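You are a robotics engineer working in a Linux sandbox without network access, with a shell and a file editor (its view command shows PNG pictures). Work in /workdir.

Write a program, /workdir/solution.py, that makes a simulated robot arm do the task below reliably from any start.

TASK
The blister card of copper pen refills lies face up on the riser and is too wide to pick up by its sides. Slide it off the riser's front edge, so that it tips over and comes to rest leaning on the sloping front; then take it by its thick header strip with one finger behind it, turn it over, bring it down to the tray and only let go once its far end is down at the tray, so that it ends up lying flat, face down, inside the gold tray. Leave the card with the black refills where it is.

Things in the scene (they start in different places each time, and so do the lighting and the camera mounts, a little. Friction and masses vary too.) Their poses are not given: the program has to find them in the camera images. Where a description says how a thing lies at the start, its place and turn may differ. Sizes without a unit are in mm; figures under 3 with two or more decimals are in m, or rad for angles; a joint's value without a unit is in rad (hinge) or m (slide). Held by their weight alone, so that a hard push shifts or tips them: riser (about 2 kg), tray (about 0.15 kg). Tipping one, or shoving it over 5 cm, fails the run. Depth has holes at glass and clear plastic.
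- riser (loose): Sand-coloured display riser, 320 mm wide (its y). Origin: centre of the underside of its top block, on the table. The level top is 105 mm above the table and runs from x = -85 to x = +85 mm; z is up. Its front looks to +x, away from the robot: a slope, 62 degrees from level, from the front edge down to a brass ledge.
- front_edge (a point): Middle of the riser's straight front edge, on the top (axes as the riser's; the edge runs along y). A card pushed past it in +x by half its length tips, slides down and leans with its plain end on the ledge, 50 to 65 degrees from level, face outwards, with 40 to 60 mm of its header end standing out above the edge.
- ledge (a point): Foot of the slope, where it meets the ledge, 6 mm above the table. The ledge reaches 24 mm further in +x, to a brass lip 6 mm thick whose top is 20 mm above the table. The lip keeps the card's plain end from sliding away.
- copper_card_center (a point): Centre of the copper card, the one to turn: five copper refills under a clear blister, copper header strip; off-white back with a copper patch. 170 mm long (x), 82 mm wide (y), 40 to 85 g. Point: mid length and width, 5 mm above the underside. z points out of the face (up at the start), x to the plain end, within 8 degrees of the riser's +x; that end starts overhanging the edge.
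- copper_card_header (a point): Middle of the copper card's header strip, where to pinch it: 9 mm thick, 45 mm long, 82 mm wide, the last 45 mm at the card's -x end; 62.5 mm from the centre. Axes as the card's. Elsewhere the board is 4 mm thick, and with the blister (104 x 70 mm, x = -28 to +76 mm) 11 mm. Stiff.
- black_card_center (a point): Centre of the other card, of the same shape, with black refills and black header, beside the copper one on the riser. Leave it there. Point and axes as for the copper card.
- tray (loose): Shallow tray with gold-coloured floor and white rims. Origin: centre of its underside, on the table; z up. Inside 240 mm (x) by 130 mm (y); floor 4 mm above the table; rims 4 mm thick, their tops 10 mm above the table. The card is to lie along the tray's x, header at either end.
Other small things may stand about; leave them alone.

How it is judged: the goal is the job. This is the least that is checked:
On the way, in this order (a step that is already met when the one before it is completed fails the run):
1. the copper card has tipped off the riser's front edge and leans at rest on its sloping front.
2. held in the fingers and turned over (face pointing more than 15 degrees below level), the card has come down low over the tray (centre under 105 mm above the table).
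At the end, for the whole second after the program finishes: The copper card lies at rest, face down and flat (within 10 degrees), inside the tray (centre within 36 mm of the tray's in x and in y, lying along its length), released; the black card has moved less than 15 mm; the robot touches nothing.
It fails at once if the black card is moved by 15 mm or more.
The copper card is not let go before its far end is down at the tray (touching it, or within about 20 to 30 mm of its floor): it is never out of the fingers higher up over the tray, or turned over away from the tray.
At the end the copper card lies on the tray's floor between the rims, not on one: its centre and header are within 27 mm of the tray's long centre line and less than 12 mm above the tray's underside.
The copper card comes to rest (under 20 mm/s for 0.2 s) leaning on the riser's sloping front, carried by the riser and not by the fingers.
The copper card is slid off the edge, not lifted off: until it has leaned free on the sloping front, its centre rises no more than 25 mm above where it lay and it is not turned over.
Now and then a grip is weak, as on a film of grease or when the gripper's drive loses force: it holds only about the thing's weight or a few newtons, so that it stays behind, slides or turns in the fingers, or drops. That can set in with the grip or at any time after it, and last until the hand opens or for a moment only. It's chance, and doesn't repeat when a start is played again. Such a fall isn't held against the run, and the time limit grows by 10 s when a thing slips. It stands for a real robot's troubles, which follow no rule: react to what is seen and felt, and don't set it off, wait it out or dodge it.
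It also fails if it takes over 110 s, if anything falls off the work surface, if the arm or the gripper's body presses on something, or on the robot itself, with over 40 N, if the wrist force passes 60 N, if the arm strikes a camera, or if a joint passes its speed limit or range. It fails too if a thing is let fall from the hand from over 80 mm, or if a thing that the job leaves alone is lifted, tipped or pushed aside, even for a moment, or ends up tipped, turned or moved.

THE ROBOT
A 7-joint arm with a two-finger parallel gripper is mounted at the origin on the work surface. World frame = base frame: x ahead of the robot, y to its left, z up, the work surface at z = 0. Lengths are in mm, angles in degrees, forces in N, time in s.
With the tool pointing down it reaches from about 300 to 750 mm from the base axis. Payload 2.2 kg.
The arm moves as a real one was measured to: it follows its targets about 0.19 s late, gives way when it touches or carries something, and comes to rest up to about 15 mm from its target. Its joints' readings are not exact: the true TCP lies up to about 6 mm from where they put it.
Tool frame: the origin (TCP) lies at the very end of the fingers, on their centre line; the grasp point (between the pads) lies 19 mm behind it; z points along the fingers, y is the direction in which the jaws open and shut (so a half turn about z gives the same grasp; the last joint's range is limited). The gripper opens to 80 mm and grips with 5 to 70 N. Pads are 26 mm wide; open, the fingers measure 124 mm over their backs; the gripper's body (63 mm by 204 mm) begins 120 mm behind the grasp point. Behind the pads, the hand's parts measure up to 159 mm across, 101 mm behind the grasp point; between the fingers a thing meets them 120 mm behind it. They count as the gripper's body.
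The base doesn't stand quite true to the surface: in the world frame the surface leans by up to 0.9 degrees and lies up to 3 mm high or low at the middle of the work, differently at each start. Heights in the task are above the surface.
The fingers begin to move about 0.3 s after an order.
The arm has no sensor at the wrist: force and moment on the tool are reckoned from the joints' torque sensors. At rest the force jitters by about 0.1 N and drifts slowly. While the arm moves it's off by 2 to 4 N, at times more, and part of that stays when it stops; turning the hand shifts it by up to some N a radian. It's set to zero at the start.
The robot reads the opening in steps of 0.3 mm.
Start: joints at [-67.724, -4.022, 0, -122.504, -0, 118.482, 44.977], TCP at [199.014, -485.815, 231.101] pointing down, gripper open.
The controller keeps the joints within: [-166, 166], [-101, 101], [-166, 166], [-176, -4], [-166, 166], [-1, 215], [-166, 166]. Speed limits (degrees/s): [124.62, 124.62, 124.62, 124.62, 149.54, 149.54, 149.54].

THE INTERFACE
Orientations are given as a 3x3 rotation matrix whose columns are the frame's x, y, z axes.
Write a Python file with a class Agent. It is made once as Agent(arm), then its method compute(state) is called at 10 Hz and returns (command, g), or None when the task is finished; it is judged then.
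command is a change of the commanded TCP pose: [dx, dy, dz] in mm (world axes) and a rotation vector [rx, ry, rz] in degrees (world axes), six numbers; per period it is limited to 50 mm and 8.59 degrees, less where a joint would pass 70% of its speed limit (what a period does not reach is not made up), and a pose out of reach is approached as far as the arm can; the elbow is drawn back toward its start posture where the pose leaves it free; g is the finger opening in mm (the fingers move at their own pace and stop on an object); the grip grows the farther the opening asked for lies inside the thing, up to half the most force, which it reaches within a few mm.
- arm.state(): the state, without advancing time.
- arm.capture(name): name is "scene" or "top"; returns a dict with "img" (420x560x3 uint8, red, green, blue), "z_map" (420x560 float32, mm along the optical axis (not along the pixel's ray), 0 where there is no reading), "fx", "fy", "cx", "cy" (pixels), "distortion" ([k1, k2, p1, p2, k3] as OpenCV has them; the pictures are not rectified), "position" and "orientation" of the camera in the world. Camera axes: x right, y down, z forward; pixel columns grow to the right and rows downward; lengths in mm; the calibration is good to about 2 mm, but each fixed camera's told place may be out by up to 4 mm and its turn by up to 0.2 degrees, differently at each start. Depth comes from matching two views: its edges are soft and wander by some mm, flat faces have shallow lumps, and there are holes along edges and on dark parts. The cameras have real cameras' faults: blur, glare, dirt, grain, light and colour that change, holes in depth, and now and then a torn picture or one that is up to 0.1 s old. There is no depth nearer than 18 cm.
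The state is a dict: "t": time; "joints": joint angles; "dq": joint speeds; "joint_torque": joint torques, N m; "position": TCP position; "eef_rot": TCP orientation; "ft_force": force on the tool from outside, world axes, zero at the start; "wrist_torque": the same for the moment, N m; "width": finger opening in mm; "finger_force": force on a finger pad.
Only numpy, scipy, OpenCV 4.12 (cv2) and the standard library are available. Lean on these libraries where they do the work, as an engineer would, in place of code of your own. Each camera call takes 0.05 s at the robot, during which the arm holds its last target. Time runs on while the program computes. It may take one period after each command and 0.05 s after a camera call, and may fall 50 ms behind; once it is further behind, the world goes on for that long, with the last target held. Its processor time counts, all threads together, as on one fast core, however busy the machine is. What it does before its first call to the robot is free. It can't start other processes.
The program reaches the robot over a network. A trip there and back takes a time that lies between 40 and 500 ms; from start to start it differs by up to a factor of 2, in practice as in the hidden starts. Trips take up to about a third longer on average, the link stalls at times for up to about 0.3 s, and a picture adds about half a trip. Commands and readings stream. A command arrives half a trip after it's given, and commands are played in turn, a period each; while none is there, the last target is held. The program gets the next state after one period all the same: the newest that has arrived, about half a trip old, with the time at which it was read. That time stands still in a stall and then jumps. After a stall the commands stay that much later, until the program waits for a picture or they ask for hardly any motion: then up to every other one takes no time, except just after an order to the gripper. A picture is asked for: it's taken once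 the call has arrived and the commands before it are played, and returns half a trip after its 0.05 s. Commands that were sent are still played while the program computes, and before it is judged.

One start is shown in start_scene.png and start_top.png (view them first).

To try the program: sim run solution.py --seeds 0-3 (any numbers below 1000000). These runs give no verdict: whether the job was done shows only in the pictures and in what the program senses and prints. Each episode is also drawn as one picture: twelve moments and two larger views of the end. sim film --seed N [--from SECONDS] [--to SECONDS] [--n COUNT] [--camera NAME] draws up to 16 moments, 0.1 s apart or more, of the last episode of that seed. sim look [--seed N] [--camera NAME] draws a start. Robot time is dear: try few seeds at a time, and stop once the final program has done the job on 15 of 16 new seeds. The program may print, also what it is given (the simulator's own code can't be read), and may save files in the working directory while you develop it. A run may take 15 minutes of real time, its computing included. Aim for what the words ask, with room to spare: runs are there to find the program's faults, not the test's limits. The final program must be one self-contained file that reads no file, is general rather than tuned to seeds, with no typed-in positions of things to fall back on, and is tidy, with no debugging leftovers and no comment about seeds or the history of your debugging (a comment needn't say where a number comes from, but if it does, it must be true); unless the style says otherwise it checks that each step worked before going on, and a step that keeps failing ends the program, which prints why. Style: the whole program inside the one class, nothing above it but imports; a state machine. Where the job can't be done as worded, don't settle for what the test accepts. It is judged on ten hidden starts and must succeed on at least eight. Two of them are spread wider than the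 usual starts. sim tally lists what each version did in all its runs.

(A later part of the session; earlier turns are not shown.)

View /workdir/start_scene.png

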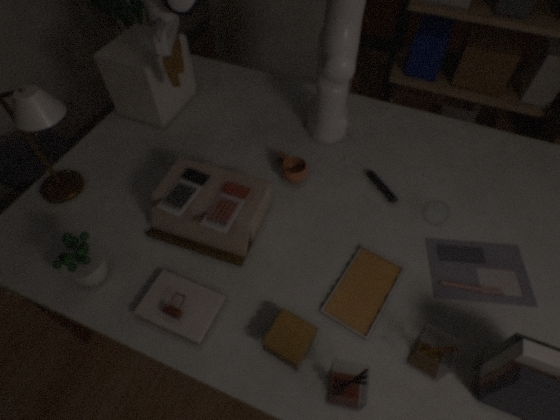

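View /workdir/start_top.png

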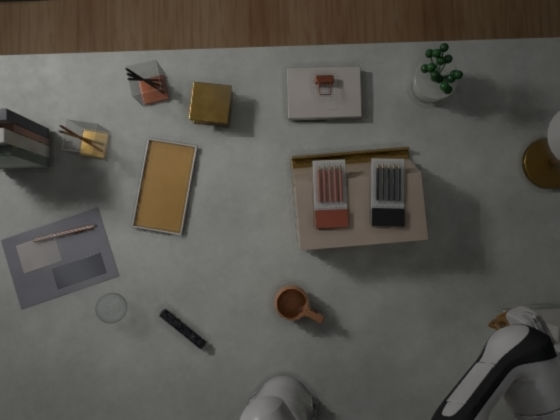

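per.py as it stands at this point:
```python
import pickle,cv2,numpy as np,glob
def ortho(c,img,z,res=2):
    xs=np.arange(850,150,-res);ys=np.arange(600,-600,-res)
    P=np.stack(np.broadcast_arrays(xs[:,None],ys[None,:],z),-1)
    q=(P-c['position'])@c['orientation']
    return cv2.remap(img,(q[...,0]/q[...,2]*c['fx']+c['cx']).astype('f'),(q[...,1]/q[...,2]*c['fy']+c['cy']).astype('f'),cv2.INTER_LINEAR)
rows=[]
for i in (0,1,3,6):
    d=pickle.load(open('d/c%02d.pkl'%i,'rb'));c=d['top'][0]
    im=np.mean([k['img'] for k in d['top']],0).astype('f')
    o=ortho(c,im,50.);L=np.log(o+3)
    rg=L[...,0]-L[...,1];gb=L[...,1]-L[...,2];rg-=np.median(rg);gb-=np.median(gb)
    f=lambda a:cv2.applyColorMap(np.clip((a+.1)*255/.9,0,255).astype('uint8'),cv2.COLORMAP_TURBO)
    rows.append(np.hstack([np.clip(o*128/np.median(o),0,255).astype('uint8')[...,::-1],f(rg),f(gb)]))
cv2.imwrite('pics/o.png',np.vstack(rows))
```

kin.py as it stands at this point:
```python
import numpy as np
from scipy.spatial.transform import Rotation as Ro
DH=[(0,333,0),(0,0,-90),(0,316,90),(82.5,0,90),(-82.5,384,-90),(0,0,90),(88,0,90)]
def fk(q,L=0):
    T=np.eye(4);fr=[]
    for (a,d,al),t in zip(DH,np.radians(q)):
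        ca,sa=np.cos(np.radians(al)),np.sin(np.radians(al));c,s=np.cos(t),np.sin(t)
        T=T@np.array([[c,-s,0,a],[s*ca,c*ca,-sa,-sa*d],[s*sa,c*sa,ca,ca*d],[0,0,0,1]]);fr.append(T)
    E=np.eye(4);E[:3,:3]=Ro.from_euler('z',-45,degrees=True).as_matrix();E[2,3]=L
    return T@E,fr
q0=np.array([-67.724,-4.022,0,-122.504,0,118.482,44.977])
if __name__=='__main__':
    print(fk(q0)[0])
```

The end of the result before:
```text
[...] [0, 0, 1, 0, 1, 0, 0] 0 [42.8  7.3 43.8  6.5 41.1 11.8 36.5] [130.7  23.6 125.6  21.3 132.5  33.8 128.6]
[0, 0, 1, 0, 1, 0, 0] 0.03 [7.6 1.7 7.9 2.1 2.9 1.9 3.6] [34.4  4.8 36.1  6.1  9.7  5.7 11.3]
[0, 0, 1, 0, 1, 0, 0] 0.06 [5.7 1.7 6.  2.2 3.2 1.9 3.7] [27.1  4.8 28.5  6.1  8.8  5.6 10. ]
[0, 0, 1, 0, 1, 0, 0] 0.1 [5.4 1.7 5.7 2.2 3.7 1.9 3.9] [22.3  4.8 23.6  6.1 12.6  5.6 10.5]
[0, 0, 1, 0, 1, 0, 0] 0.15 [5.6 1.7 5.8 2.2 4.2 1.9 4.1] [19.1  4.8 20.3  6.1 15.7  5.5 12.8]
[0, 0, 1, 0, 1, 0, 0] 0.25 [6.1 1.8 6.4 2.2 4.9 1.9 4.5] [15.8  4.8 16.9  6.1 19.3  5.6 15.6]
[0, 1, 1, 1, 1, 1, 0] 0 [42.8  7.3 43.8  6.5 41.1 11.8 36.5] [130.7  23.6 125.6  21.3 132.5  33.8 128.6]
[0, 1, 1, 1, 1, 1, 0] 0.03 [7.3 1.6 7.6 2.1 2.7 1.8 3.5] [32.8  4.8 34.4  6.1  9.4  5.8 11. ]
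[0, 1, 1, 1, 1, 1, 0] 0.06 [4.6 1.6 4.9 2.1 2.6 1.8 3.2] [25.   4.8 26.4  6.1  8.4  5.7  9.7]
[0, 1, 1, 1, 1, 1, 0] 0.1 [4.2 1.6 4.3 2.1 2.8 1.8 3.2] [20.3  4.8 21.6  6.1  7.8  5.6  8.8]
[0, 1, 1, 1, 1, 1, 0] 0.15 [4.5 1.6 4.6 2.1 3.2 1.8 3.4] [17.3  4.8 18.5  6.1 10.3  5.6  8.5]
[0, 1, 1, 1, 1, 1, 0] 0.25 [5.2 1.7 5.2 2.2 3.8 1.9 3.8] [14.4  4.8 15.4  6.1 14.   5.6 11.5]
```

```bash
cd /workdir; cat > per.py <<'E'
import pickle,cv2,numpy as np,glob,time
from scipy import optimize, ndimage
np.set_printoptions(precision=1,suppress=True,linewidth=200)
def view(shots):
    c=dict(shots[0])
    img=np.median([s['img'] for s in shots],0).astype('f')
    z=np.array([s['z_map'] for s in shots]);n=(z>0).sum(0)
    zz=z.sum(0)/np.maximum(n,1); ok=(n>0)&(np.where(z>0,abs(z-zz),0).max(0)<15)
    h,w=zz.shape
    uv=np.stack(np.meshgrid(np.arange(w),np.arange(h)),-1).reshape(-1,1,2).astype('f')
    c['K']=np.array([[c['fx'],0,c['cx']],[0,c['fy'],c['cy']],[0,0,1]])
    r=np.dstack([cv2.undistortPoints(uv,c['K'],c['distortion']).reshape(h,w,2),np.ones((h,w))])@c['orientation'].T
    c['P']=r*zz[...,None]+c['position'];c['ok']=ok;c['img']=img
    return c
def plane(c):
    P=c['P'][c['ok']];P=P[(P[:,0]>150)&(P[:,0]<780)&(abs(P[:,1])<500)&(abs(P[:,2])<25)][::3]
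    A=np.c_[P[:,:2]-[500,0],np.ones(len(P))];m=np.ones(len(P),bool)
    for t in (10,6,5,5):
        s=np.linalg.lstsq(A[m],P[m,2],rcond=None)[0];m=abs(A@s-P[:,2])<t
    return s
for f in sorted(glob.glob('d/c*.pkl')):
    d=pickle.load(open(f,'rb'));print(f)
    for n in ('top','scene'):
        c=view(d[n]);s=plane(c);P=c['P'][c['ok']];h=P[:,2]-(P[:,:2]-[500,0])@s[:2]-s[2]
        if n=='top':
            m=(abs(h-108)<12)&(P[:,0]>250)&(P[:,0]<750)&(abs(P[:,1])<500)
            G=np.zeros((250,300),np.uint8);ij=((P[m,:2]+[0,600])/4).astype(int);G[ij[:,0],ij[:,1]]=1
            G=cv2.morphologyEx(G,cv2.MORPH_OPEN,np.ones((5,5)))
            k,l,stt,_=cv2.connectedComponentsWithStats(G);b=1+np.argmax(stt[1:,4]);pts=np.argwhere(l==b)*4+2-[0,600]
            (cx,cy),(a,b),an=cv2.minAreaRect(pts.astype('f'));an=(an+45)%90-45
            ex=np.array([np.cos(np.radians(an)),np.sin(np.radians(an))]);ey=np.array([-ex[1],ex[0]])
            o=np.array([cx,cy]);o=o+ex*(((pts-o)@ex).min()+170)
        u=(P[:,:2]-o)@ex;v=(P[:,:2]-o)@ey;e=u-(105-h)/np.tan(np.radians(62))
        m=(h>35)&(h<85)&(abs(v)<150)&(abs(e)<15)
        r=optimize.least_squares(lambda x:e[m]-x[0]-x[1]*v[m],[0,0],loss='cauchy',f_scale=2).x
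        t=(u<-10)&(u>-160)&(abs(v)<150)&(abs(h-105)<10)
        L=np.log(c['img']+3);rg=(L[...,0]-L[...,1]);rg=(rg-np.median(rg))[c['ok']]
        hd=(u<-10)&(u>-170)&(abs(v)<160)&(h>100)&(rg>.42)
        print(' ',n,'plane',s*[1000,1000,1],'edge',o,round(an,1),'slope fit',round(r[0],1),round(an-np.degrees(r[1]),1),m.sum(),'top',np.median(h[t]).round(1),'hdr',np.median(u[hd]).round(1),np.median(v[hd]).round(1),np.median(h[hd]).round(1))
d=pickle.load(open('d/c04.pkl','rb'))
cv2.imwrite('pics/g.png',np.hstack([cv2.resize(view(d['top'])['img'][260:330,80:150,::-1],None,fx=8,fy=8),2*cv2.resize(view(d['scene'])['img'][172:242,412:482,::-1],None,fx=8,fy=8)]))
E
python3 per.py
```

View /workdir/pics/g.png

```bash
cd /workdir; cat > ik2.py <<'E'
from kin import *
from multiprocessing import Pool
LO=np.array([-166,-101,-166,-176,-166,-1,-166]);HI=np.array([166,101,166,-4,166,215,166])
W=np.array([0,1,1,1,1,1,0])
def step(q,p,R):
    for i in range(2):
        T,fr=fk(q,312.3)
        e=np.r_[(p-T[:3,3])/1000,Ro.from_matrix(R@T[:3,:3].T).as_rotvec()]
        J=np.array([np.r_[np.cross(f[:3,2],T[:3,3]-f[:3,3])/1000,f[:3,2]] for f in fr]).T
        Ji=np.linalg.pinv(J)
        q=q+np.degrees(Ji@e)+(np.eye(7)-Ji@J)@(W*(q0-q))*.09*(i==0)
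    return q
def tool(yaw,el,roll,beta):
    a=np.radians(el)
    z=np.array([np.cos(a),0,-np.sin(a)]);y=np.array([np.sin(a),0,np.cos(a)])
    R=np.c_[np.cross(y,z),y,z]
    return Ro.from_euler('z',yaw,degrees=True).as_matrix()@R@Ro.from_euler('ZY',[roll,beta],degrees=True).as_matrix()
def case(a):
    beta,al,seed=a;r=np.random.default_rng(seed)
    ex,ey,ry=r.uniform(520,660),r.uniform(-330,-30),r.uniform(-15,15)
    tx,ty,yaw=r.uniform(380,660),r.uniform(170,360),r.uniform(-25,25)
    h=np.array([np.cos(np.radians(yaw)),np.sin(np.radians(yaw))]);g=np.array([tx,ty])+h*(85-140*np.cos(np.radians(al)))
    ws=[(199,-486,231,0,90,157.7,0),(ex-140,ey,140,ry,90,90,0),(ex-60,ey,140,ry,90,90,0),(ex-60,ey,220,ry,90,180,0),(ex-40,ey,160,ry,55,180,beta),(ex-10,ey,120,ry,55,180,beta),(ex,ey,300,ry,90,180,beta),(*g,290,yaw,90,0,beta),(*g,140,yaw,al,0,beta),(*g,4+140*np.sin(np.radians(al)),yaw,al,0,beta)]
    q=q0;Q=[]
    for a,b in zip(ws,ws[1:]):
        for s in np.linspace(0,1,30):
            w=np.array(a)*(1-s)+np.array(b)*s
            q=step(q,w[:3],tool(*w[3:]));Q.append(q)
    Q=np.array(Q);M=np.minimum(Q-LO,HI-Q)
    return np.r_[M[:180].min(),M[180:].min(),abs(np.diff(Q[90:180],axis=0)).max()*10,abs(np.diff(Q[210:],axis=0)).max()*10,Q[149],Q[-1],tx,ty,yaw]
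np.set_printoptions(precision=0,suppress=True,linewidth=200)
if __name__=='__main__':
  print(tool(0,55,180,20)[:,2].round(2)*100,tool(0,45,0,20)[:,2]*100)
  with Pool(4) as p:
    for beta,al in ((0,42),(0,60),(20,42),(-20,42),(-30,42),(30,42)):
        o=np.array(p.map(case,[(beta,al,s) for s in range(40)]))
        print(beta,al,'min',o.min(0)[:18],'\n       max',o.max(0)[:18])
E
OMP_NUM_THREADS=1 python3 ik2.py
```

```text
d/c00.pkl
  top plane [-12.3   3.6  -0.9] edge [ 578.8 -209.5] 7.6 slope fit -3.1 7.5 378 top 105.7 hdr -102.4 -78.3 113.3
  scene plane [-11.    1.3   0.3] edge [ 578.8 -209.5] 7.6 slope fit 0.5 7.4 1303 top 105.5 hdr -95.1 -80.9 112.7
d/c01.pkl
  top plane [-0.4 11.3  0.9] edge [ 563.8 -179.7] -8.1 slope fit -2.7 -8.2 351 top 106.6 hdr -102.3 -71.0 113.9
  scene plane [-5.1 11.1 11.7] edge [ 563.8 -179.7] -8.1 slope fit -7.1 -8.4 837 top 105.5 hdr -106.2 -71.0 111.9
d/c02.pkl
  top plane [ 5.9 10.7  1.4] edge [ 611.5 -116.6] -7.4 slope fit -1.0 -6.7 336 top 105.7 hdr -106.9 -62.6 113.2
  scene plane [ 3.7 14.4 -6.7] edge [ 611.5 -116.6] -7.4 slope fit -9.1 -7.3 1020 top 106.0 hdr -113.4 -59.4 113.4
d/c03.pkl
  top plane [ 0.4 13.6 -0.3] edge [ 534.9 -260.4] -3.6 slope fit -1.1 -4.6 419 top 105.5 hdr -112.2 78.8 114.3
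  scene plane [-1.3 13.  -1.1] edge [ 534.9 -260.4] -3.6 slope fit 0.3 -3.9 1113 top 107.3 hdr -108.9 76.6 114.4
d/c04.pkl
  top plane [14.8  3.1 -5.3] edge [ 612. -148.] 0.0 slope fit -1.3 -0.4 351 top 106.0 hdr -94.2 -72.2 113.4
  scene plane [15.2  3.8 -4.6] edge [ 612. -148.] 0.0 slope fit -1.4 1.4 1161 top 105.9 hdr -92.7 -66.4 114.2
d/c05.pkl
  top plane [-9.  -2.7  0.9] edge [ 594.9 -243. ] -6.9 slope fit -0.9 -8.0 292 top 105.9 hdr -92.6 -66.6 113.0
  scene plane [-9.1 -1.5  4.6] edge [ 594.9 -243. ] -6.9 slope fit -0.2 -7.6 749 top 105.7 hdr -87.9 -62.9 115.0
d/c06.pkl
  top plane [-9.6 -0.3  3.8] edge [ 525.2 -117.4] -0.9 slope fit 1.3 -1.9 426 top 105.7 hdr -85.1 77.3 114.4
  scene plane [-8.7  2.3  4.6] edge [ 525.2 -117.4] -0.9 slope fit 5.3 -1.7 878 top 105.1 hdr -78.0 81.9 114.7
d/c07.pkl
  top plane [ 9.5 11.6  2. ] edge [ 510.  -195.2] -4.9 slope fit -2.0 -4.3 410 top 105.9 hdr -95.5 -77.6 113.9
  scene plane [ 4.1 13.2  3.3] edge [ 510.  -195.2] -4.9 slope fit -3.7 -4.8 1070 top 105.8 hdr -93.9 -68.1 115.4
[ WARN:0@9.295] global loadsave.cpp:1063 imwrite_ Unsupported depth image for selected encoder is fallbacked to CV_8U.
```

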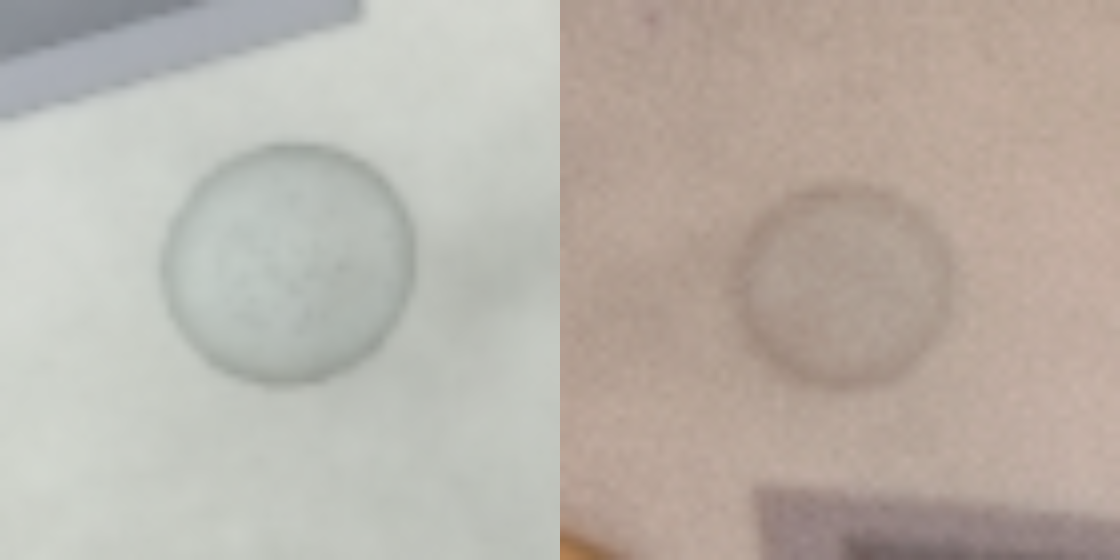

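```text
[ 54. -34. -77.] [ 66.  34. -66.]
0 42 min [-173. -283.   33.   29. -121.  -13. -113. -165.  -19.  157.   34.  -72.  -68.  -12. -184. -145.  132. -449.] 
       max [  50.   55. 2027.  258.  104.   20.  114. -119.   90.  194.  161.  339.   22.  108. -121.  133.  240.  105.]
0 60 min [-173. -278.   33.   21. -121.  -13. -113. -165.  -19.  157.   34.   -1.  -23.  -13. -173.  -57.  142. -374.] 
       max [  50.   60. 2027.   75.  104.   20.  114. -119.   90.  194.  161.  355.   20.   41. -116.    1.  183.   58.]
20 42 min [ -60.  -40.   33.   42. -135.  -24. -112. -161. -116.  152.   74.  -63.  -51. -110. -184. -134.  139. -205.] 
       max [  24.   42.  706.  379.   92.   20.  114. -123.   31.  202.  226.  150.   57.  107. -127.  177.  248.  120.]
-20 42 min [   -13. -25978.     26.     22.    -52.     -7.    -16.   -152.     44.    130.     39.   -729.   -279.  -3900. -10046. -17380. -18136.     31.] 
       max [    45.     52.   1366. 171925.      5.     30.     16.   -103.     92.    163.     54.  25763.   4788.     88.    -99.    -18.    412.  14387.]
-30 42 min [ -2823. -24560.     27.     21.    -59.     -3.    -10.   -149.     39.    118.     41. -12053.  -3288.  -6334. -21306. -10844.  -4045.  -5187.] 
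       max [    45.     57.  28132. 206264.     -8.     38.     19.    -91.     87.    148.     56.  16372.  17617.  10080.  10556.  22468.   7619.   8238.]
30 42 min [ -70.  -46.   36.   37. -133.  -36.   -3. -160. -131.  138.  142.  -69.  -59. -113. -182. -135.  136. -192.] 
       max [   6.   31.  250.  273.    9.   20.  106. -118.  -17.  210.  236.  131.   50.  110. -128.  166.  261.  129.]
```

```bash
cd /workdir; python3 - <<'E'
s=open('ik2.py').read()
s=s.replace("Ji=np.linalg.pinv(J)","Ji=J.T@np.linalg.inv(J@J.T+1e-4*np.eye(6))")
i=s.index("def case")
s=s[:i]+'''def case(a):
    beta,al,seed=a;r=np.random.default_rng(seed)
    ex,ey,ry=r.uniform(480,650),r.uniform(-360,-20),r.uniform(-15,15)
    while 1:
        tx,ty,yaw=r.uniform(350,700),r.uniform(150,380),r.uniform(-28,28)
        if 450<np.hypot(tx,ty)<720:break
    h=np.array([np.cos(np.radians(yaw)),np.sin(np.radians(yaw))]);g=np.array([tx,ty])+h*(85-140*np.cos(np.radians(al)))
    m=(g+[ex,ey])/2;m*=min(1,560/np.hypot(*m))
    ws=[(199,-486,231,0,90,157.7,0),(ex-140,ey,140,ry,90,90,0),(ex-60,ey,140,ry,90,90,0),(ex-160,ey,200,ry,90,180,beta),(ex-40,ey,160,ry,55,180,beta),(ex-10,ey,120,ry,55,180,beta),(ex-10,ey,280,ry,65,180,beta),(*m,290,(yaw+ry)/2,80,90,beta),(*g,250,yaw,65,0,beta),(*g,140,yaw,al,0,beta),(*g,4+140*np.sin(np.radians(al)),yaw,al,0,beta),(*(g-60*h),4+140*np.sin(np.radians(al)),yaw,al,0,beta),(*(g-60*h),220,yaw,al,0,beta)]
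    q=q0;Q=[]
    for a,b in zip(ws,ws[1:]):
        for s in np.linspace(0,1,20):
            w=np.array(a)*(1-s)+np.array(b)*s
            q=step(q,w[:3],tool(*w[3:]));Q.append(q)
    Q=np.array(Q);M=np.minimum(Q-LO,HI-Q)
    return np.r_[M[:100].min(),M[100:].min(),abs(np.diff(Q[60:100],axis=0)).max()*10,abs(np.diff(Q[100:],axis=0)).max()*10,Q[99],Q[219],ex,ey,ry,tx,ty,yaw]
np.set_printoptions(precision=0,suppress=True,linewidth=200)
if __name__=='__main__':
  with Pool(4) as p:
    for beta,al in ((-15,42),(-20,42),(-25,42),(-25,50),(-30,45)):
        o=np.array(p.map(case,[(beta,al,s) for s in range(100)]))
        print(beta,al,'min',o.min(0)[:18],'\\n       max',o.max(0)[:18],(o[:,:2].min(1)<6).sum())
        print(o[np.argsort(o[:,:2].min(1))[:4]])
'''
open('ik2.py','w').write(s)
E
OMP_NUM_THREADS=1 python3 ik2.py
```

```text
-15 42 min [   5.  -17.   19.   21.  -55.  -29.  -74. -168.   29.  128.   35.  -53.  -51.  -19. -188. -160.  112.    0.] 
       max [  52.   63.  117.  120.   67.   31.   14. -100.   98.  193.   97.   81.   36.   99.  -99.   -2.  230.  108.] 8
[[  33.  -17.   43.   72.  -14.   10.    2. -132.   69.  152.   49.  -53.  -42.   99. -188.   -2.  230.    0.  627.  -69.    9.  442.  168.   25.]
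 [  35.  -13.   69.   64.   -8.   11.    3. -131.   80.  167.   58.  -32.  -46.   93. -186.   -3.  214.   12.  650.  -69.   -8.  428.  220.   25.]
 [  49.  -12.   32.   59.  -48.   18.    9. -120.   56.  144.   50.  -51.  -44.   97. -185.   -3.  222.    5.  582. -334.   -4.  467.  159.   20.]
 [  28.  -10.   49.   67.   -8.    4.   -4. -140.   74.  153.   45.  -24.  -49.   89. -184.   -7.  204.   21.  586.  -55.    8.  429.  219.   21.]]
-20 42 min [   8.  -16.   17.   22.  -57.  -14.  -22. -159.   37.  121.   37.  -41.  -52.  -20. -188. -146.  107.   11.] 
       max [ 52.  65.  81. 129.  10.  35.  16. -94.  95. 164.  57.  84.  41.  96. -91.  -2. 217.  97.] 6
[[  33.  -16.   36.   63.  -19.   11.    3. -129.   67.  145.   48.  -40.  -49.   96. -188.   -2.  217.   11.  627.  -69.    9.  442.  168.   25.]
 [  35.  -10.   53.  129.  -11.   11.    3. -130.   81.  160.   55.  -24.  -52.   90. -184.   -9.  202.   22.  650.  -69.   -8.  428.  220.   25.]
 [  49.  -10.   27.   60.  -52.   21.   11. -116.   54.  137.   50.  -41.  -50.   95. -184.   -5.  211.   14.  582. -334.   -4.  467.  159.   20.]
 [  28.   -0.   40.   71.  -13.    5.   -2. -137.   71.  146.   45.   40.  -18.    6. -172. -104.  143.   85.  586.  -55.    8.  429.  219.   21.]]
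-25 42 min [  11.   -6.   15.   23.  -60.  -12.  -14. -158.   34.  113.   37.   15.  -22.  -21. -176. -135.  100.   61.] 
       max [ 52.  66.  61. 189.  -1.  40.  17. -87.  92. 157.  57.  86.  47.  13. -83. -33. 151.  89.] 5
[[  33.   -6.   32.  189.  -24.   14.    5. -126.   64.  138.   48.   33.  -22.    2. -176. -116.  144.   85.  627.  -69.    9.  442.  168.   25.]
 [  35.   -0.   44.   58.  -15.   12.    4. -129.   80.  153.   53.   41.  -17.    7. -172. -104.  140.   83.  650.  -69.   -8.  428.  220.   25.]
 [  49.    0.   24.   77.  -56.   24.   13. -112.   51.  131.   51.   30.  -17.    6. -171. -111.  143.   85.  582. -334.   -4.  467.  159.   20.]
 [  28.    3.   34.   48.  -18.    8.   -0. -135.   69.  139.   45.   43.  -15.    8. -170.  -95.  137.   82.  586.  -55.    8.  429.  219.   21.]]
-25 50 min [  11.    1.   15.   23.  -60.  -12.  -14. -158.   34.  113.   37.   15.  -23.  -19. -172. -115.  101.   48.] 
       max [ 52.  66.  61.  57.  -1.  40.  17. -87.  92. 157.  57.  80.  43.  12. -82. -30. 159.  75.] 3
[[  33.    1.   32.   57.  -24.   14.    5. -126.   64.  138.   48.   28.  -23.    2. -172. -101.  152.   63.  627.  -69.    9.  442.  168.   25.]
 [  35.    6.   44.   40.  -15.   12.    4. -129.   80.  153.   53.   36.  -19.    6. -168.  -90.  147.   63.  650.  -69.   -8.  428.  220.   25.]
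 [  49.    6.   24.   47.  -56.   24.   13. -112.   51.  131.   51.   26.  -18.    5. -167.  -97.  150.   63.  582. -334.   -4.  467.  159.   20.]
 [  28.    8.   34.   35.  -18.    8.   -0. -135.   69.  139.   45.   38.  -17.    8. -166.  -84.  143.   63.  586.  -55.    8.  429.  219.   21.]]
-30 45 min [  14.   -1.   14.   23.  -64.   -9.  -11. -156.   32.  106.   38.   21.  -20.  -22. -173. -120.   93.   54.] 
       max [ 52.  66.  48.  70.  -7.  45.  18. -79.  89. 150.  58.  85.  51.  11. -73. -29. 148.  78.] 3
[[  33.   -1.   28.   49.  -28.   17.    7. -123.   62.  132.   48.   34.  -20.    6. -173. -102.  141.   75.  627.  -69.    9.  442.  168.   25.]
 [  49.    5.   22.   43.  -59.   28.   15. -107.   49.  125.   51.   32.  -15.    7. -168.  -98.  139.   75.  582. -334.   -4.  467.  159.   20.]
 [  35.    5.   38.   39.  -20.   14.    5. -128.   79.  146.   51.   43.  -15.    8. -168.  -92.  136.   74.  650.  -69.   -8.  428.  220.   25.]
 [  28.    8.   30.   35.  -23.   10.    2. -131.   66.  133.   44.   46.  -12.    8. -166.  -85.  133.   74.  586.  -55.    8.  429.  219.   21.]]
```

```bash
cd /workdir; cat > solution.py <<'E'
import cv2
import numpy as np
from scipy import ndimage, optimize
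from scipy.spatial.transform import Rotation, Slerp


class Agent:
    """Tips the copper card off the riser and lays it face down in the tray.

    A state machine: each state_* method is a generator that yields one command
    a period and returns the name of the next state. Units: mm, degrees, N, s.
    A frame is a pair (origin, Rotation).
    """

    PERIOD = 0.1
    UP = np.array([0.0, 0.0, 1.0])

    # Sizes of the things.
    RISER_TOP, RISER_SIZE, SLOPE, LEDGE = 105.0, (170.0, 320.0), 62.0, 6.0
    CARD_SIZE, HEADER_SIZE, HEADER_THICK = (170.0, 82.0), (45.0, 82.0), 9.0
    TRAY_SIZE, TRAY_FLOOR = (240.0, 130.0), 4.0
    PAD_WIDTH = 26.0

    # How the job is done.
    PUSH_OPENING, PUSH_HEIGHT, PUSH_PAST = 40.0, 3.5, 24.0
    PINCH_OPENING, PINCH_DEPTH = 32.0, 27.0
    SLANT = 25.0        # tool axis off the card's length: keeps the wrist from stretching straight
    LAY_ANGLE = 42.0    # card from level when it is let go
    MAX_VISITS = 4

    class Failure(Exception):
        """The job cannot go on."""

    class Lost(Exception):
        """The card has left the fingers."""

    def __init__(self, arm):
        self.arm = arm
        self.state = None
        self.opening = 80.0
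        self.holding = False
        self.lag = 0.8
        self.machine = self.run()

    def compute(self, state):
        self.state = state
        return next(self.machine, None)

    def say(self, text):
        print(f"[{self.state['t']:5.1f}] {text}")

    # ------------------------------------------------------------ state machine

    def run(self):
        self.aim = self.sent = self.tool()
        self.trim = (np.zeros(3), Rotation.identity())
        name, visits = "survey", {}
        try:
            while name != "done":
                visits[name] = visits.get(name, 0) + 1
                if visits[name] > self.MAX_VISITS:
                    raise self.Failure(f"step '{name}' keeps failing")
                self.say(name)
                try:
                    name = yield from getattr(self, "state_" + name)()
                except self.Lost:
                    self.say("the card has left the fingers")
                    self.holding = False
                    name = "recover"
            self.say("done: the card lies face down in the tray")
        except self.Failure as why:
            self.say(f"giving up: {why}")

    def state_survey(self):
        """Find the table, the riser, the card and the tray."""
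        yield from self.pause(0.1)
        view = self.look(3)
        self.table = self.find_table(view)
        self.edge = self.find_edge(view)
        self.tray = self.find_tray(view)
        self.header = self.find_header(view) if self.edge else None
        if self.tray is None or self.header is None:
            self.say("riser, card or tray not seen")
            return "survey"
        self.say(f"edge {self.edge[0].round()} {self.heading(self.edge):.1f} tray {self.tray[0].round()} {self.heading(self.tray):.1f} hdr {self.header.round(1)} lag {self.lag:.2f}")
        return "push"

    def state_push(self):
        """Feel for the riser's top behind the card, then push the card over the edge."""
        down = self.edge[1] * Rotation.from_euler("x", 180, degrees=True)
        x, y, _ = self.header
        start = x - self.HEADER_SIZE[0] / 2 - self.PAD_WIDTH / 2 - 13
        end = -self.CARD_SIZE[0] / 2 - self.PAD_WIDTH / 2 + self.PUSH_PAST
        self.opening = self.PUSH_OPENING
        yield from self.move([(self.at(self.edge, start, y, 110), down),
                              (self.at(self.edge, start, y, 20), down)])
        yield from self.settle(2.5)
        touched = yield from self.feel(-self.UP, 38, speed=9, force=4)
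        if not touched:
            self.say("the riser's top was not felt")
            return "inspect"
        self.z_error = self.local(self.edge, self.tool()[0])[2]
        self.say(f"z_error {self.z_error:.1f}")
        height = self.z_error + self.PUSH_HEIGHT
        yield from self.move([(self.at(self.edge, start, y, height + 1), down)], speed=60)
        yield from self.rest()
        yield from self.move([(self.at(self.edge, end, y, height), down)], speed=22, track=True)
        yield from self.rest()
        return "inspect"

    def state_inspect(self):
        """Stand back and see whether the card leans on the slope."""
        here = self.local(self.edge, self.tool()[0])
        ready = self.edge[1] * self.card_turn(56) * self.grip_turn()
        self.opening = self.PINCH_OPENING
        yield from self.move([(self.at(self.edge, here[0] - 15, here[1], max(here[2], 60)), self.aim[1]),
                              (self.at(self.edge, -85, self.header[1] - 50, 95), ready)], spin=55)
        view = self.look(2)
        header = self.find_header(view)
        if header is None:
            return "inspect"
        self.header = header
        self.say(f"hdr {header.round(1)}")
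        if header[0] < -40:
            self.say("the card still lies on the riser's top")
            return "push"
        self.lean = self.find_lean(view)
        if self.lean is None:
            return "inspect"
        return "grasp"

    def state_grasp(self):
        """Slide the fingers down over the header, one behind it, and close them."""
        turn = self.lean[1] * self.grip_turn()
        along = self.lean[1].apply([1, 0, 0])
        tip = self.at(self.lean, 0, 5, 0) + self.z_error * self.UP
        yield from self.move([(tip - 50 * along, turn), (tip - 16 * along, turn)], speed=110)
        yield from self.settle(1.5)
        blocked = yield from self.feel(along, 16 + self.PINCH_DEPTH, speed=15, force=5)
        depth = (self.tool()[0] - tip) @ along
        self.say(f"blocked {blocked} depth {depth:.1f} {self.local(self.lean, self.tool()[0] - self.z_error * self.UP).round(1)}")
        if blocked:
            yield from self.move([(tip + (depth - 2) * along, turn)], speed=40)
            if depth < 12:
                self.say("the fingers met something before they were over the header")
                return "inspect"
        self.opening = 0.0
        yield from self.wait_fingers()
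        self.say(f"width {self.state['width']:.1f} force {self.state['finger_force']:.1f}")
        if abs(self.state["width"] - self.HEADER_THICK) > 3.5:
            self.opening = self.PINCH_OPENING
            yield from self.wait_fingers()
            yield from self.move([(tip - 30 * along, turn)], speed=80)
            return "inspect"
        depth = (self.tool()[0] - tip) @ along
        # The middle of the card's far end, and the card's axes, in the tool frame.
        to_card = self.grip_turn().inv()
        self.in_hand = (to_card.apply([self.CARD_SIZE[0] - depth, -5, 0]), to_card)
        self.holding = True
        return "carry"

    def state_carry(self):
        """Lift the card clear, turn it over on the way and stop above the tray."""
        foot = self.at(self.aim, *self.in_hand[0])
        clear = self.at(self.edge, 60, self.header[1], 35)
        angle = self.lay_angle()
        spot = self.lay_spot()
        middle = (clear + spot) / 2
        middle[:2] *= min(1, 570 / np.linalg.norm(middle[:2]))
        middle[2] = clear[2]
        yield from self.move([
            self.hand_for(foot + self.lean[1].apply([-40, 0, 0]) + 8 * self.UP, self.lean[1]),
            self.hand_for(clear, self.edge[1] * self.card_turn(68)),
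            self.hand_for(middle, self.edge[1] * self.card_turn(82, -90)),
            self.hand_for(spot + 100 * self.UP, self.tray[1] * self.card_turn(66, -180)),
            self.hand_for(spot + 45 * self.UP, self.tray[1] * self.card_turn(angle, -180))], spin=55)
        yield from self.rest()
        return "lay"

    def state_lay(self):
        """See how the card sits in the fingers and set its far end on the tray's floor."""
        seen = self.find_held_card(self.look(2))
        if seen is not None:
            self.say(f"in hand {self.in_hand[1].inv().apply(seen[0] - self.in_hand[0]).round(1)} {(self.in_hand[1].inv() * seen[1]).as_rotvec(degrees=True).round(1)}")
            self.in_hand = seen
        turn = self.tray[1] * self.card_turn(self.lay_angle(), -180)
        yield from self.move([self.hand_for(self.lay_spot() + 18 * self.UP, turn)], speed=80)
        yield from self.settle(4, tries=1)
        touched = yield from self.feel(-self.UP, 28, speed=10, force=2.5)
        foot = self.local(self.tray, self.at(self.tool(), *self.in_hand[0]))
        self.say(f"touched {touched} foot {foot.round(1)}")
        return "release"

    def state_release(self):
        """Open, so that the header sinks with the lower finger, and draw the finger out."""
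        self.holding = False
        self.aim = (self.aim[0], self.aim[1])
        self.opening = 80.0
        yield from self.wait_fingers()
        back = self.tray[1].apply([-1, 0, 0])
        point, turn = self.aim
        yield from self.move([(point + 55 * back, turn)], speed=45)
        yield from self.move([(point + 70 * back + 110 * self.UP, turn)])
        yield from self.rest()
        return "verify"

    def state_verify(self):
        self.look(2)
        yield from self.pause(0.1)
        return "done"

    def state_recover(self):
        yield from self.rest()
        self.look(2)
        raise self.Failure("lost")

    # ----------------------------------------------------------------- geometry

    @staticmethod
    def at(frame, x, y, z):
        return frame[0] + frame[1].apply([x, y, z])

    @staticmethod
    def local(frame, points):
        return frame[1].inv().apply(points - frame[0])

    @staticmethod
    def heading(frame):
        return frame[1].as_euler("ZYX", degrees=True)[0]

    @staticmethod
    def card_turn(dip, roll=0.0):
        """Card axes with the plain end dipped below level, rolled about the card's length."""
        return Rotation.from_euler("YX", [dip, roll], degrees=True)

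    def grip_turn(self):
        """Tool axes in the card's frame for the pinch."""
        c, s = np.cos(np.radians(self.SLANT)), np.sin(np.radians(self.SLANT))
        return Rotation.from_matrix([[s, 0, c], [-c, 0, s], [0, -1, 0]])

    def tool(self):
        return np.array(self.state["position"]), Rotation.from_matrix(self.state["eef_rot"])

    def hand_for(self, foot, card_turn):
        """Tool pose that puts the held card's far end at foot, with the given card axes."""
        turn = card_turn * self.in_hand[1].inv()
        return foot - turn.apply(self.in_hand[0]), turn

    def lay_spot(self):
        """Where the card's far end goes on the tray's floor."""
        return self.at(self.tray, self.CARD_SIZE[0] / 2 + 3, 0, self.TRAY_FLOOR + 2)

    def lay_angle(self):
        """LAY_ANGLE, or steeper where the elbow would have to fold too far."""
        for angle in np.arange(self.LAY_ANGLE, 66, 2):
            point, turn = self.hand_for(self.lay_spot(), self.tray[1] * self.card_turn(angle, -180))
            wrist = point - turn.apply([0, 0, 312])
            if np.linalg.norm(wrist[:2]) > 400:
                break
        return angle

    # ------------------------------------------------------------------- motion

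    def step(self):
        """One period: command the aimed pose plus the trim that cancels the arm's offset."""
        if self.holding and self.state["width"] < 2.5:
            raise self.Lost
        point, turn = self.aim[0] + self.trim[0], self.trim[1] * self.aim[1]
        command = np.r_[point - self.sent[0], (turn * self.sent[1].inv()).as_rotvec(degrees=True)]
        self.sent = (point, turn)
        yield command, self.opening

    def pause(self, seconds):
        for _ in range(int(np.ceil(seconds / self.PERIOD))):
            yield from self.step()

    def wait_still(self, read, least, band):
        """Wait at least so long, and until read() has stayed within band for 0.25 s."""
        start = self.state["t"]
        since, value = start, read()
        for _ in range(50):
            yield from self.step()
            now = self.state["t"]
            if np.linalg.norm(read() - value) > band:
                since, value = now, read()
            if now - start >= least and now - since >= 0.25:
                return

    def rest(self):
        yield from self.wait_still(lambda: self.tool()[0], self.lag, 0.6)

    def wait_fingers(self):
        yield from self.wait_still(lambda: self.state["width"], self.lag + 0.4, 0.5)

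    def hold_line(self, direction):
        """Trim away the error across a straight move, which the arm's lag does not affect."""
        error = self.aim[0] - self.tool()[0]
        error -= direction * (error @ direction)
        gain = 0.6 * self.PERIOD / self.lag
        self.trim = (self.trim[0] + gain * np.clip(error, -4, 4), self.trim[1])

    def move(self, poses, speed=200.0, spin=45.0, track=False):
        """Go through the poses without stopping, easing in and out."""
        points = np.array([self.aim[0]] + [p for p, _ in poses])
        turns = Rotation.concatenate([self.aim[1]] + [r for _, r in poses])
        spans = np.maximum(np.linalg.norm(np.diff(points, axis=0), axis=1) / speed,
                           np.degrees((turns[1:] * turns[:-1].inv()).magnitude()) / spin)
        knots = np.r_[0, np.cumsum(spans + 1e-3)]
        pace = np.convolve(np.ones(int(np.ceil(knots[-1] / self.PERIOD))), np.ones(5))
        slerp = Slerp(knots, turns)
        chord = points[-1] - points[0]
        for s in np.minimum(np.cumsum(pace) / pace.sum(), 1) * knots[-1]:
            self.aim = (np.array([np.interp(s, knots, axis) for axis in points.T]), slerp(s))
            if track:
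                self.hold_line(chord / np.linalg.norm(chord))
            yield from self.step()

    def settle(self, tolerance, tries=3):
        """Come to rest and trim until the arm reads the aimed pose."""
        yield from self.rest()
        for _ in range(tries):
            point, turn = self.tool()
            shift, twist = self.aim[0] - point, self.aim[1] * turn.inv()
            self.say(f"  settle {shift.round(1)} {twist.as_rotvec(degrees=True).round(1)} q {self.state['joints'].round()}")
            if np.linalg.norm(shift) < tolerance and np.degrees(twist.magnitude()) < 1.5:
                return
            self.trim = (self.trim[0] + shift, twist * self.trim[1])
            yield from self.rest()

    def feel(self, direction, distance, speed, force):
        """Creep along direction until something pushes back; return whether it did."""
        start = self.aim[0]
        zero = np.array(self.state["ft_force"])
        steps = int(np.ceil(distance / (speed * self.PERIOD)))
        hits = 0
        for i in range(1, steps + int(self.lag / self.PERIOD) + 3):
            self.aim = (start + direction * distance * min(1, i / steps), self.aim[1])
            if hits == 0:
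                self.hold_line(direction)
            yield from self.step()
            hits = hits + 1 if (zero - self.state["ft_force"]) @ direction > force else 0
            if hits == 2:
                return True
        return False

    # --------------------------------------------------------------- perception

    def look(self, count):
        """Merge pictures of the top camera into colour ratios and a point cloud."""
        shots = [self.arm.capture("top") for _ in range(count)]
        before, self.state = self.state["t"], self.arm.state()
        if not hasattr(self, "table"):
            trip = ((self.state["t"] - before) / count - 0.05) / 1.5
            self.lag = float(np.clip(trip + 0.35, 0.45, 1.1))
        view = dict(shots[-1])
        view["K"] = np.array([[view["fx"], 0, view["cx"]], [0, view["fy"], view["cy"]], [0, 0, 1]])
        depths = np.array([s["z_map"] for s in shots])
        read = depths > 0
        depth = depths.sum(0) / np.maximum(read.sum(0), 1)
        view["valid"] = read.any(0) & ((np.abs(depths - depth) * read).max(0) < 15)
        pixels = np.indices(depth.shape, np.float32)[::-1].reshape(2, -1).T
        rays = cv2.undistortPoints(pixels[:, None].copy(), view["K"], view["distortion"])[:, 0]
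        rays = np.c_[rays, np.ones(len(rays))] @ view["orientation"].T
        view["points"] = (view["position"] + rays * depth.reshape(-1, 1)).reshape(*depth.shape, 3)
        # Log ratios of the colour channels, against the grey table, ignore light and shadow.
        logs = np.log(np.median([s["img"] for s in shots], axis=0) + 3)
        for name, ratio in (("red", logs[..., 0] - logs[..., 1]), ("yellow", logs[..., 1] - logs[..., 2])):
            view[name] = ratio - np.median(ratio[view["valid"] & (np.abs(view["points"][..., 2]) < 20)])
        return view

    @staticmethod
    def sample(view, image, points):
        """Values of a camera-sized image at world points."""
        seen = (points - view["position"]) @ view["orientation"]
        x, y = seen[..., 0] / seen[..., 2], seen[..., 1] / seen[..., 2]
        k1, k2, p1, p2, k3 = view["distortion"]
        r2 = x * x + y * y
        radial = 1 + r2 * (k1 + r2 * (k2 + r2 * k3))
        u = view["cx"] + view["fx"] * (x * radial + 2 * p1 * x * y + p2 * (r2 + 2 * x * x))
        v = view["cy"] + view["fy"] * (y * radial + 2 * p2 * x * y + p1 * (r2 + 2 * y * y))
        return ndimage.map_coordinates(image.astype(float), [v, u], order=1)

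    def heights(self, view, frame):
        return (view["points"] - frame[0]) @ frame[1].apply(self.UP)

    def find_rectangle(self, view, score, plane, size, reach, angles, cell):
        """Best rectangle in a plane for an image that scores +1 on the thing and -1 off it.

        Searches within reach of the plane's origin. Returns the rectangle's frame
        and a fit: the mean score inside it minus that just outside (2 at best).
        """
        half, band = np.array(size) / 2, 3 * cell
        radius = int((np.hypot(*half) + 2 * band) / cell)
        xs, ys = (np.arange(-int(r / cell) - radius, int(r / cell) + radius + 1) * cell for r in reach)
        grid = np.stack(np.broadcast_arrays(xs[:, None], ys, 0.0), -1)
        flat = self.sample(view, score, plane[0] + grid @ plane[1].as_matrix().T).astype(np.float32)
        u, v = np.mgrid[-radius:radius + 1, -radius:radius + 1] * cell

        def template(dx, dy, angle):
            c, s = np.cos(np.radians(angle)), np.sin(np.radians(angle))
            out = np.maximum(np.abs(c * (u - dx) + s * (v - dy)) - half[0],
                             np.abs(c * (v - dy) - s * (u - dx)) - half[1])
            inside = np.clip(0.5 - out / cell, 0, 1)
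            return inside, np.clip(0.5 - (out - band) / cell, 0, 1) - inside

        best = (-np.inf,)
        for angle in angles:
            inside, ring = template(0, 0, angle)
            match = cv2.matchTemplate(flat, (inside - ring).astype(np.float32), cv2.TM_CCORR)
            best = max(best, (match.max(), *np.unravel_index(match.argmax(), match.shape), angle))
        _, i, j, angle = best
        patch = flat[i:i + 2 * radius + 1, j:j + 2 * radius + 1]
        start = np.array([0.0, 0.0, angle])
        dx, dy, angle = optimize.minimize(
            lambda p: -(np.subtract(*template(*p)) * patch).sum(), start, method="Nelder-Mead",
            options=dict(initial_simplex=start + np.r_[np.zeros((1, 3)), 2 * np.eye(3)], xatol=0.2, fatol=1)).x
        inside, ring = template(dx, dy, angle)
        centre = self.at(plane, xs[i + radius] + dx, ys[j + radius] + dy, 0)
        fit = np.average(patch, weights=inside) - np.average(patch, weights=ring)
        return (centre, plane[1] * Rotation.from_euler("z", angle, degrees=True)), fit

    def find_table(self, view):
        """Frame on the table's surface, in the middle of the arm's working area."""
        points = view["points"][view["valid"]][::3]
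        middle = np.array([500.0, 0.0])
        points = points[(np.abs(points - [*middle, 0]) < [300, 500, 30]).all(1)]
        terms = np.c_[points[:, :2] - middle, np.ones(len(points))]
        keep = np.ones(len(points), bool)
        for band in (10, 6, 5, 5):
            plane = np.linalg.lstsq(terms[keep], points[keep, 2], rcond=None)[0]
            keep = np.abs(terms @ plane - points[:, 2]) < band
        return np.r_[middle, plane[2]], Rotation.from_rotvec([plane[1], -plane[0], 0])

    def find_edge(self, view):
        """Frame at the middle of the riser's front edge, or None."""
        score = np.where(np.abs(self.heights(view, self.table) - self.RISER_TOP - 3) < 14, 1, -1) * view["valid"]
        level = (self.at(self.table, 0, 0, self.RISER_TOP), self.table[1])
        top, fit = self.find_rectangle(view, score, level, self.RISER_SIZE, (280, 450), range(-40, 41, 4), 5.0)
        if fit < 0.8:
            return None
        # The sloping front, between the cards, fixes the edge.
        edge = (self.at(top, self.RISER_SIZE[0] / 2, 0, 0), top[1])
        x, y, z = self.local(edge, view["points"][view["valid"]]).T
        off = x + z / np.tan(np.radians(self.SLOPE))
        slope = (z < -20) & (z > -70) & (np.abs(y) < 150) & (np.abs(off) < 18)
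        if slope.sum() < 60:
            return edge
        shift, skew = optimize.least_squares(lambda p: off[slope] - p[0] - p[1] * y[slope], [0, 0],
                                             loss="cauchy", f_scale=2).x
        self.say(f"riser fit {fit:.2f} shift {shift:.1f} skew {np.degrees(skew):.1f}")
        return self.at(edge, shift, 0, 0), edge[1] * Rotation.from_euler("z", -skew)

    def find_tray(self, view):
        """Frame under the middle of the tray, x pointing away from the robot, or None."""
        raised = view["valid"] & (self.heights(view, self.table) > 25)
        score = np.where(raised, -1, np.clip((view["yellow"] - 0.22) / 0.12, -1, 1))
        level = (self.at(self.table, 0, 0, self.TRAY_FLOOR), self.table[1])
        floor, fit = self.find_rectangle(view, score, level, self.TRAY_SIZE, (280, 520), range(-60, 61, 5), 5.0)
        self.say(f"tray fit {fit:.2f}")
        return (self.at(floor, 0, 0, -self.TRAY_FLOOR), floor[1]) if fit > 1.0 else None

    def find_header(self, view):
        """Middle of the copper header's visible side in the edge's frame, or None."""
        points = self.local(self.edge, view["points"].reshape(-1, 3)).reshape(view["points"].shape)
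        near = view["valid"] & (np.abs(points - [-70, 0, 25]) < [110, 190, 45]).all(-1)
        if not near.any():
            return None
        red = cv2.GaussianBlur(view["red"], (0, 0), 0.8)
        peak = np.sort(red[near])[-min(100, near.sum())]
        solid = ndimage.binary_opening(red > 0.68 * peak, np.ones((5, 5)))
        labels, _ = ndimage.label(solid)
        counts = np.bincount(labels[near & solid & (red > 0.9 * peak)], minlength=1)
        if peak < 0.3 or counts.max() < 50:
            return None
        blob = labels == counts.argmax()
        height = np.median(points[blob & near, 2])
        row, column = ndimage.center_of_mass(blob)
        ray = cv2.undistortPoints(np.array([[[column, row]]]), view["K"], view["distortion"])[0, 0]
        ray = self.edge[1].inv().apply(view["orientation"] @ [*ray, 1])
        eye = self.local(self.edge, view["position"])
        self.say(f"header peak {peak:.2f} px {blob.sum()}")
        return eye + ray * (height - eye[2]) / ray[2]

    def find_lean(self, view):
        """Frame at the middle of the leaning card's upper end, axes as the card's, or None."""
        dip = 54.0
        turn = self.card_turn(dip)
        out = self.CARD_SIZE[0] - (self.RISER_TOP - self.LEDGE) / np.sin(np.radians(dip))
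        end = turn.apply([-out, 0, self.HEADER_THICK / 2]) + [0, self.header[1], 0]
        return self.at(self.edge, *end), self.edge[1] * turn

    def find_held_card(self, view):
        """The held card's far end and axes in the tool frame, or None."""
        tool = self.tool()
        turn = tool[1] * self.in_hand[1]
        plane = (self.at(tool, *self.in_hand[0]) - turn.apply([self.CARD_SIZE[0] / 2, 0, 0]),
                 turn * self.card_turn(0, 180))
        points = self.local(plane, view["points"].reshape(-1, 3)).reshape(view["points"].shape)
        above = view["valid"] & (self.heights(view, self.table) > 20)
        core = above & (np.abs(points) < [50, 35, 20]).all(-1)
        if core.sum() < 100:
            return None
        level = np.median(points[core, 2])
        plane = (self.at(plane, 0, 0, level), plane[1])
        off = points[..., 2] - level
        score = np.where(above & (np.abs(off) < 9), 1, np.where(above & (off > 0), 0, -1)) * view["valid"]
        back, fit = self.find_rectangle(view, score, plane, self.CARD_SIZE, (40, 60), range(-50, 51, 5), 3.0)
        self.say(f"held fit {fit:.2f} level {level:.1f}")
        if fit < 1.0:
            return None
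        foot = self.at(back, self.CARD_SIZE[0] / 2, 0, -self.HEADER_THICK / 2)
        return self.local(tool, foot), tool[1].inv() * back[1] * self.card_turn(0, 180)
E
cat > hook.py <<'E'

import pickle as _p, os as _o
_A=Agent
class _Arm:
    def __init__(s,a): s.a=a; s.caps=[]
    def state(s): return s.a.state()
    def capture(s,n):
        c=s.a.capture(n); s.caps.append((n,s.a.state(),c)); return c
class Agent(_A):
    def __init__(s,arm):
        super().__init__(_Arm(arm)); s._log=[]; s._said=[]
    def say(s,t):
        s._said.append((s.state['t'],t)); super().say(t)
    def compute(s,st):
        r=super().compute(st)
        s._log.append((st,s.aim[0].copy(),s.sent[0].copy(),s.opening))
        if r is None:
            n='/workdir/d/r_%d_%d.pkl'%(round(s.edge[0][0]),round(-s.edge[0][1])); print(n)
            _p.dump(dict(log=s._log,caps=s.arm.caps,said=s._said,edge=s.edge,tray=s.tray,table=s.table),open(n,'wb'))
        return r
E
cat > off.py <<'E'
import pickle,glob,time,numpy as np
from solution import Agent
class Arm:
    def __init__(s,c,st): s.c=list(c); s.st=st
    def capture(s,n): return s.c.pop(0)
    def state(s): return s.st
if __name__=='__main__':
  for f in sorted(glob.glob('d/c*.pkl')):
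    d=pickle.load(open(f,'rb'));a=Agent(Arm(d['top'],d['st']));t=time.process_time()
    a.compute(d['st']);a.compute(d['st']);print(time.process_time()-t)
E
OMP_NUM_THREADS=1 python3 off.py
```

```text
[  0.0] survey
[  0.0] riser fit 1.51 shift -4.5 skew 0.2
[  0.0] tray fit 1.85
[  0.0] header peak 0.61 px 506
[  0.0] edge [ 576. -210.  102.] 7.6 tray [633. 248.  -2.] -14.5 hdr [-100.   -77.8    8.4] lag 0.45
[  0.0] push
2.519770007
[  0.0] survey
[  0.0] riser fit 1.50 shift -3.3 skew -0.1
[  0.0] tray fit 1.83
[  0.0] header peak 0.49 px 522
[  0.0] edge [ 561. -180.  104.] -8.2 tray [388. 339.   5.] 14.3 hdr [-99.9 -71.6   8.7] lag 0.45
[  0.0] push
0.6873314370000001
[  0.0] survey
[  0.0] riser fit 1.52 shift -3.6 skew -0.4
[  0.0] tray fit 1.87
[  0.0] header peak 0.62 px 484
[  0.0] edge [ 610. -117.  106.] -6.6 tray [595. 219.   4.] 18.6 hdr [-106.4  -60.9    8.2] lag 0.45
[  0.0] push
0.3359369120000002
[  0.0] survey
[  0.0] riser fit 1.50 shift -3.2 skew 0.5
[  0.0] tray fit 1.72
[  0.0] header peak 0.52 px 513
[  0.0] edge [ 534. -259.  101.] -4.5 tray [677. 247.   3.] -4.5 hdr [-113.6   75.3    8.9] lag 0.45
[  0.0] push
0.5304171579999997
[  0.0] survey
[  0.0] riser fit 1.50 shift -3.3 skew 1.6
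[  0.0] tray fit 1.84
[  0.0] header peak 0.52 px 488
[  0.0] edge [ 610. -147.  101.] -0.5 tray [517. 318.  -4.] -8.6 hdr [-91.8 -74.6   8.3] lag 0.45
[  0.0] push
0.609278647
[  0.0] survey
[  0.0] riser fit 1.50 shift -2.8 skew 0.2
[  0.0] tray fit 1.86
[  0.0] header peak 0.53 px 476
[  0.0] edge [ 594. -244.  106.] -7.9 tray [615. 204.  -1.] 18.5 hdr [-91.  -66.8   8. ] lag 0.45
[  0.0] push
2.6445815370000005
[  0.0] survey
[  0.0] riser fit 1.49 shift -2.3 skew -0.1
[  0.0] tray fit 1.87
[  0.0] header peak 0.56 px 510
[  0.0] edge [ 527. -119.  109.] -1.9 tray [681. 180.   2.] -18.0 hdr [-88.6  75.6   9.4] lag 0.45
[  0.0] push
0.257404395
[  0.0] survey
[  0.0] riser fit 1.49 shift -3.1 skew -0.5
[  0.0] tray fit 1.84
[  0.0] header peak 0.53 px 536
[  0.0] edge [ 508. -194.  105.] -4.2 tray [521. 318.   6.] 20.0 hdr [-94.4 -77.8   8.7] lag 0.45
[  0.0] push
3.1341179649999997
```

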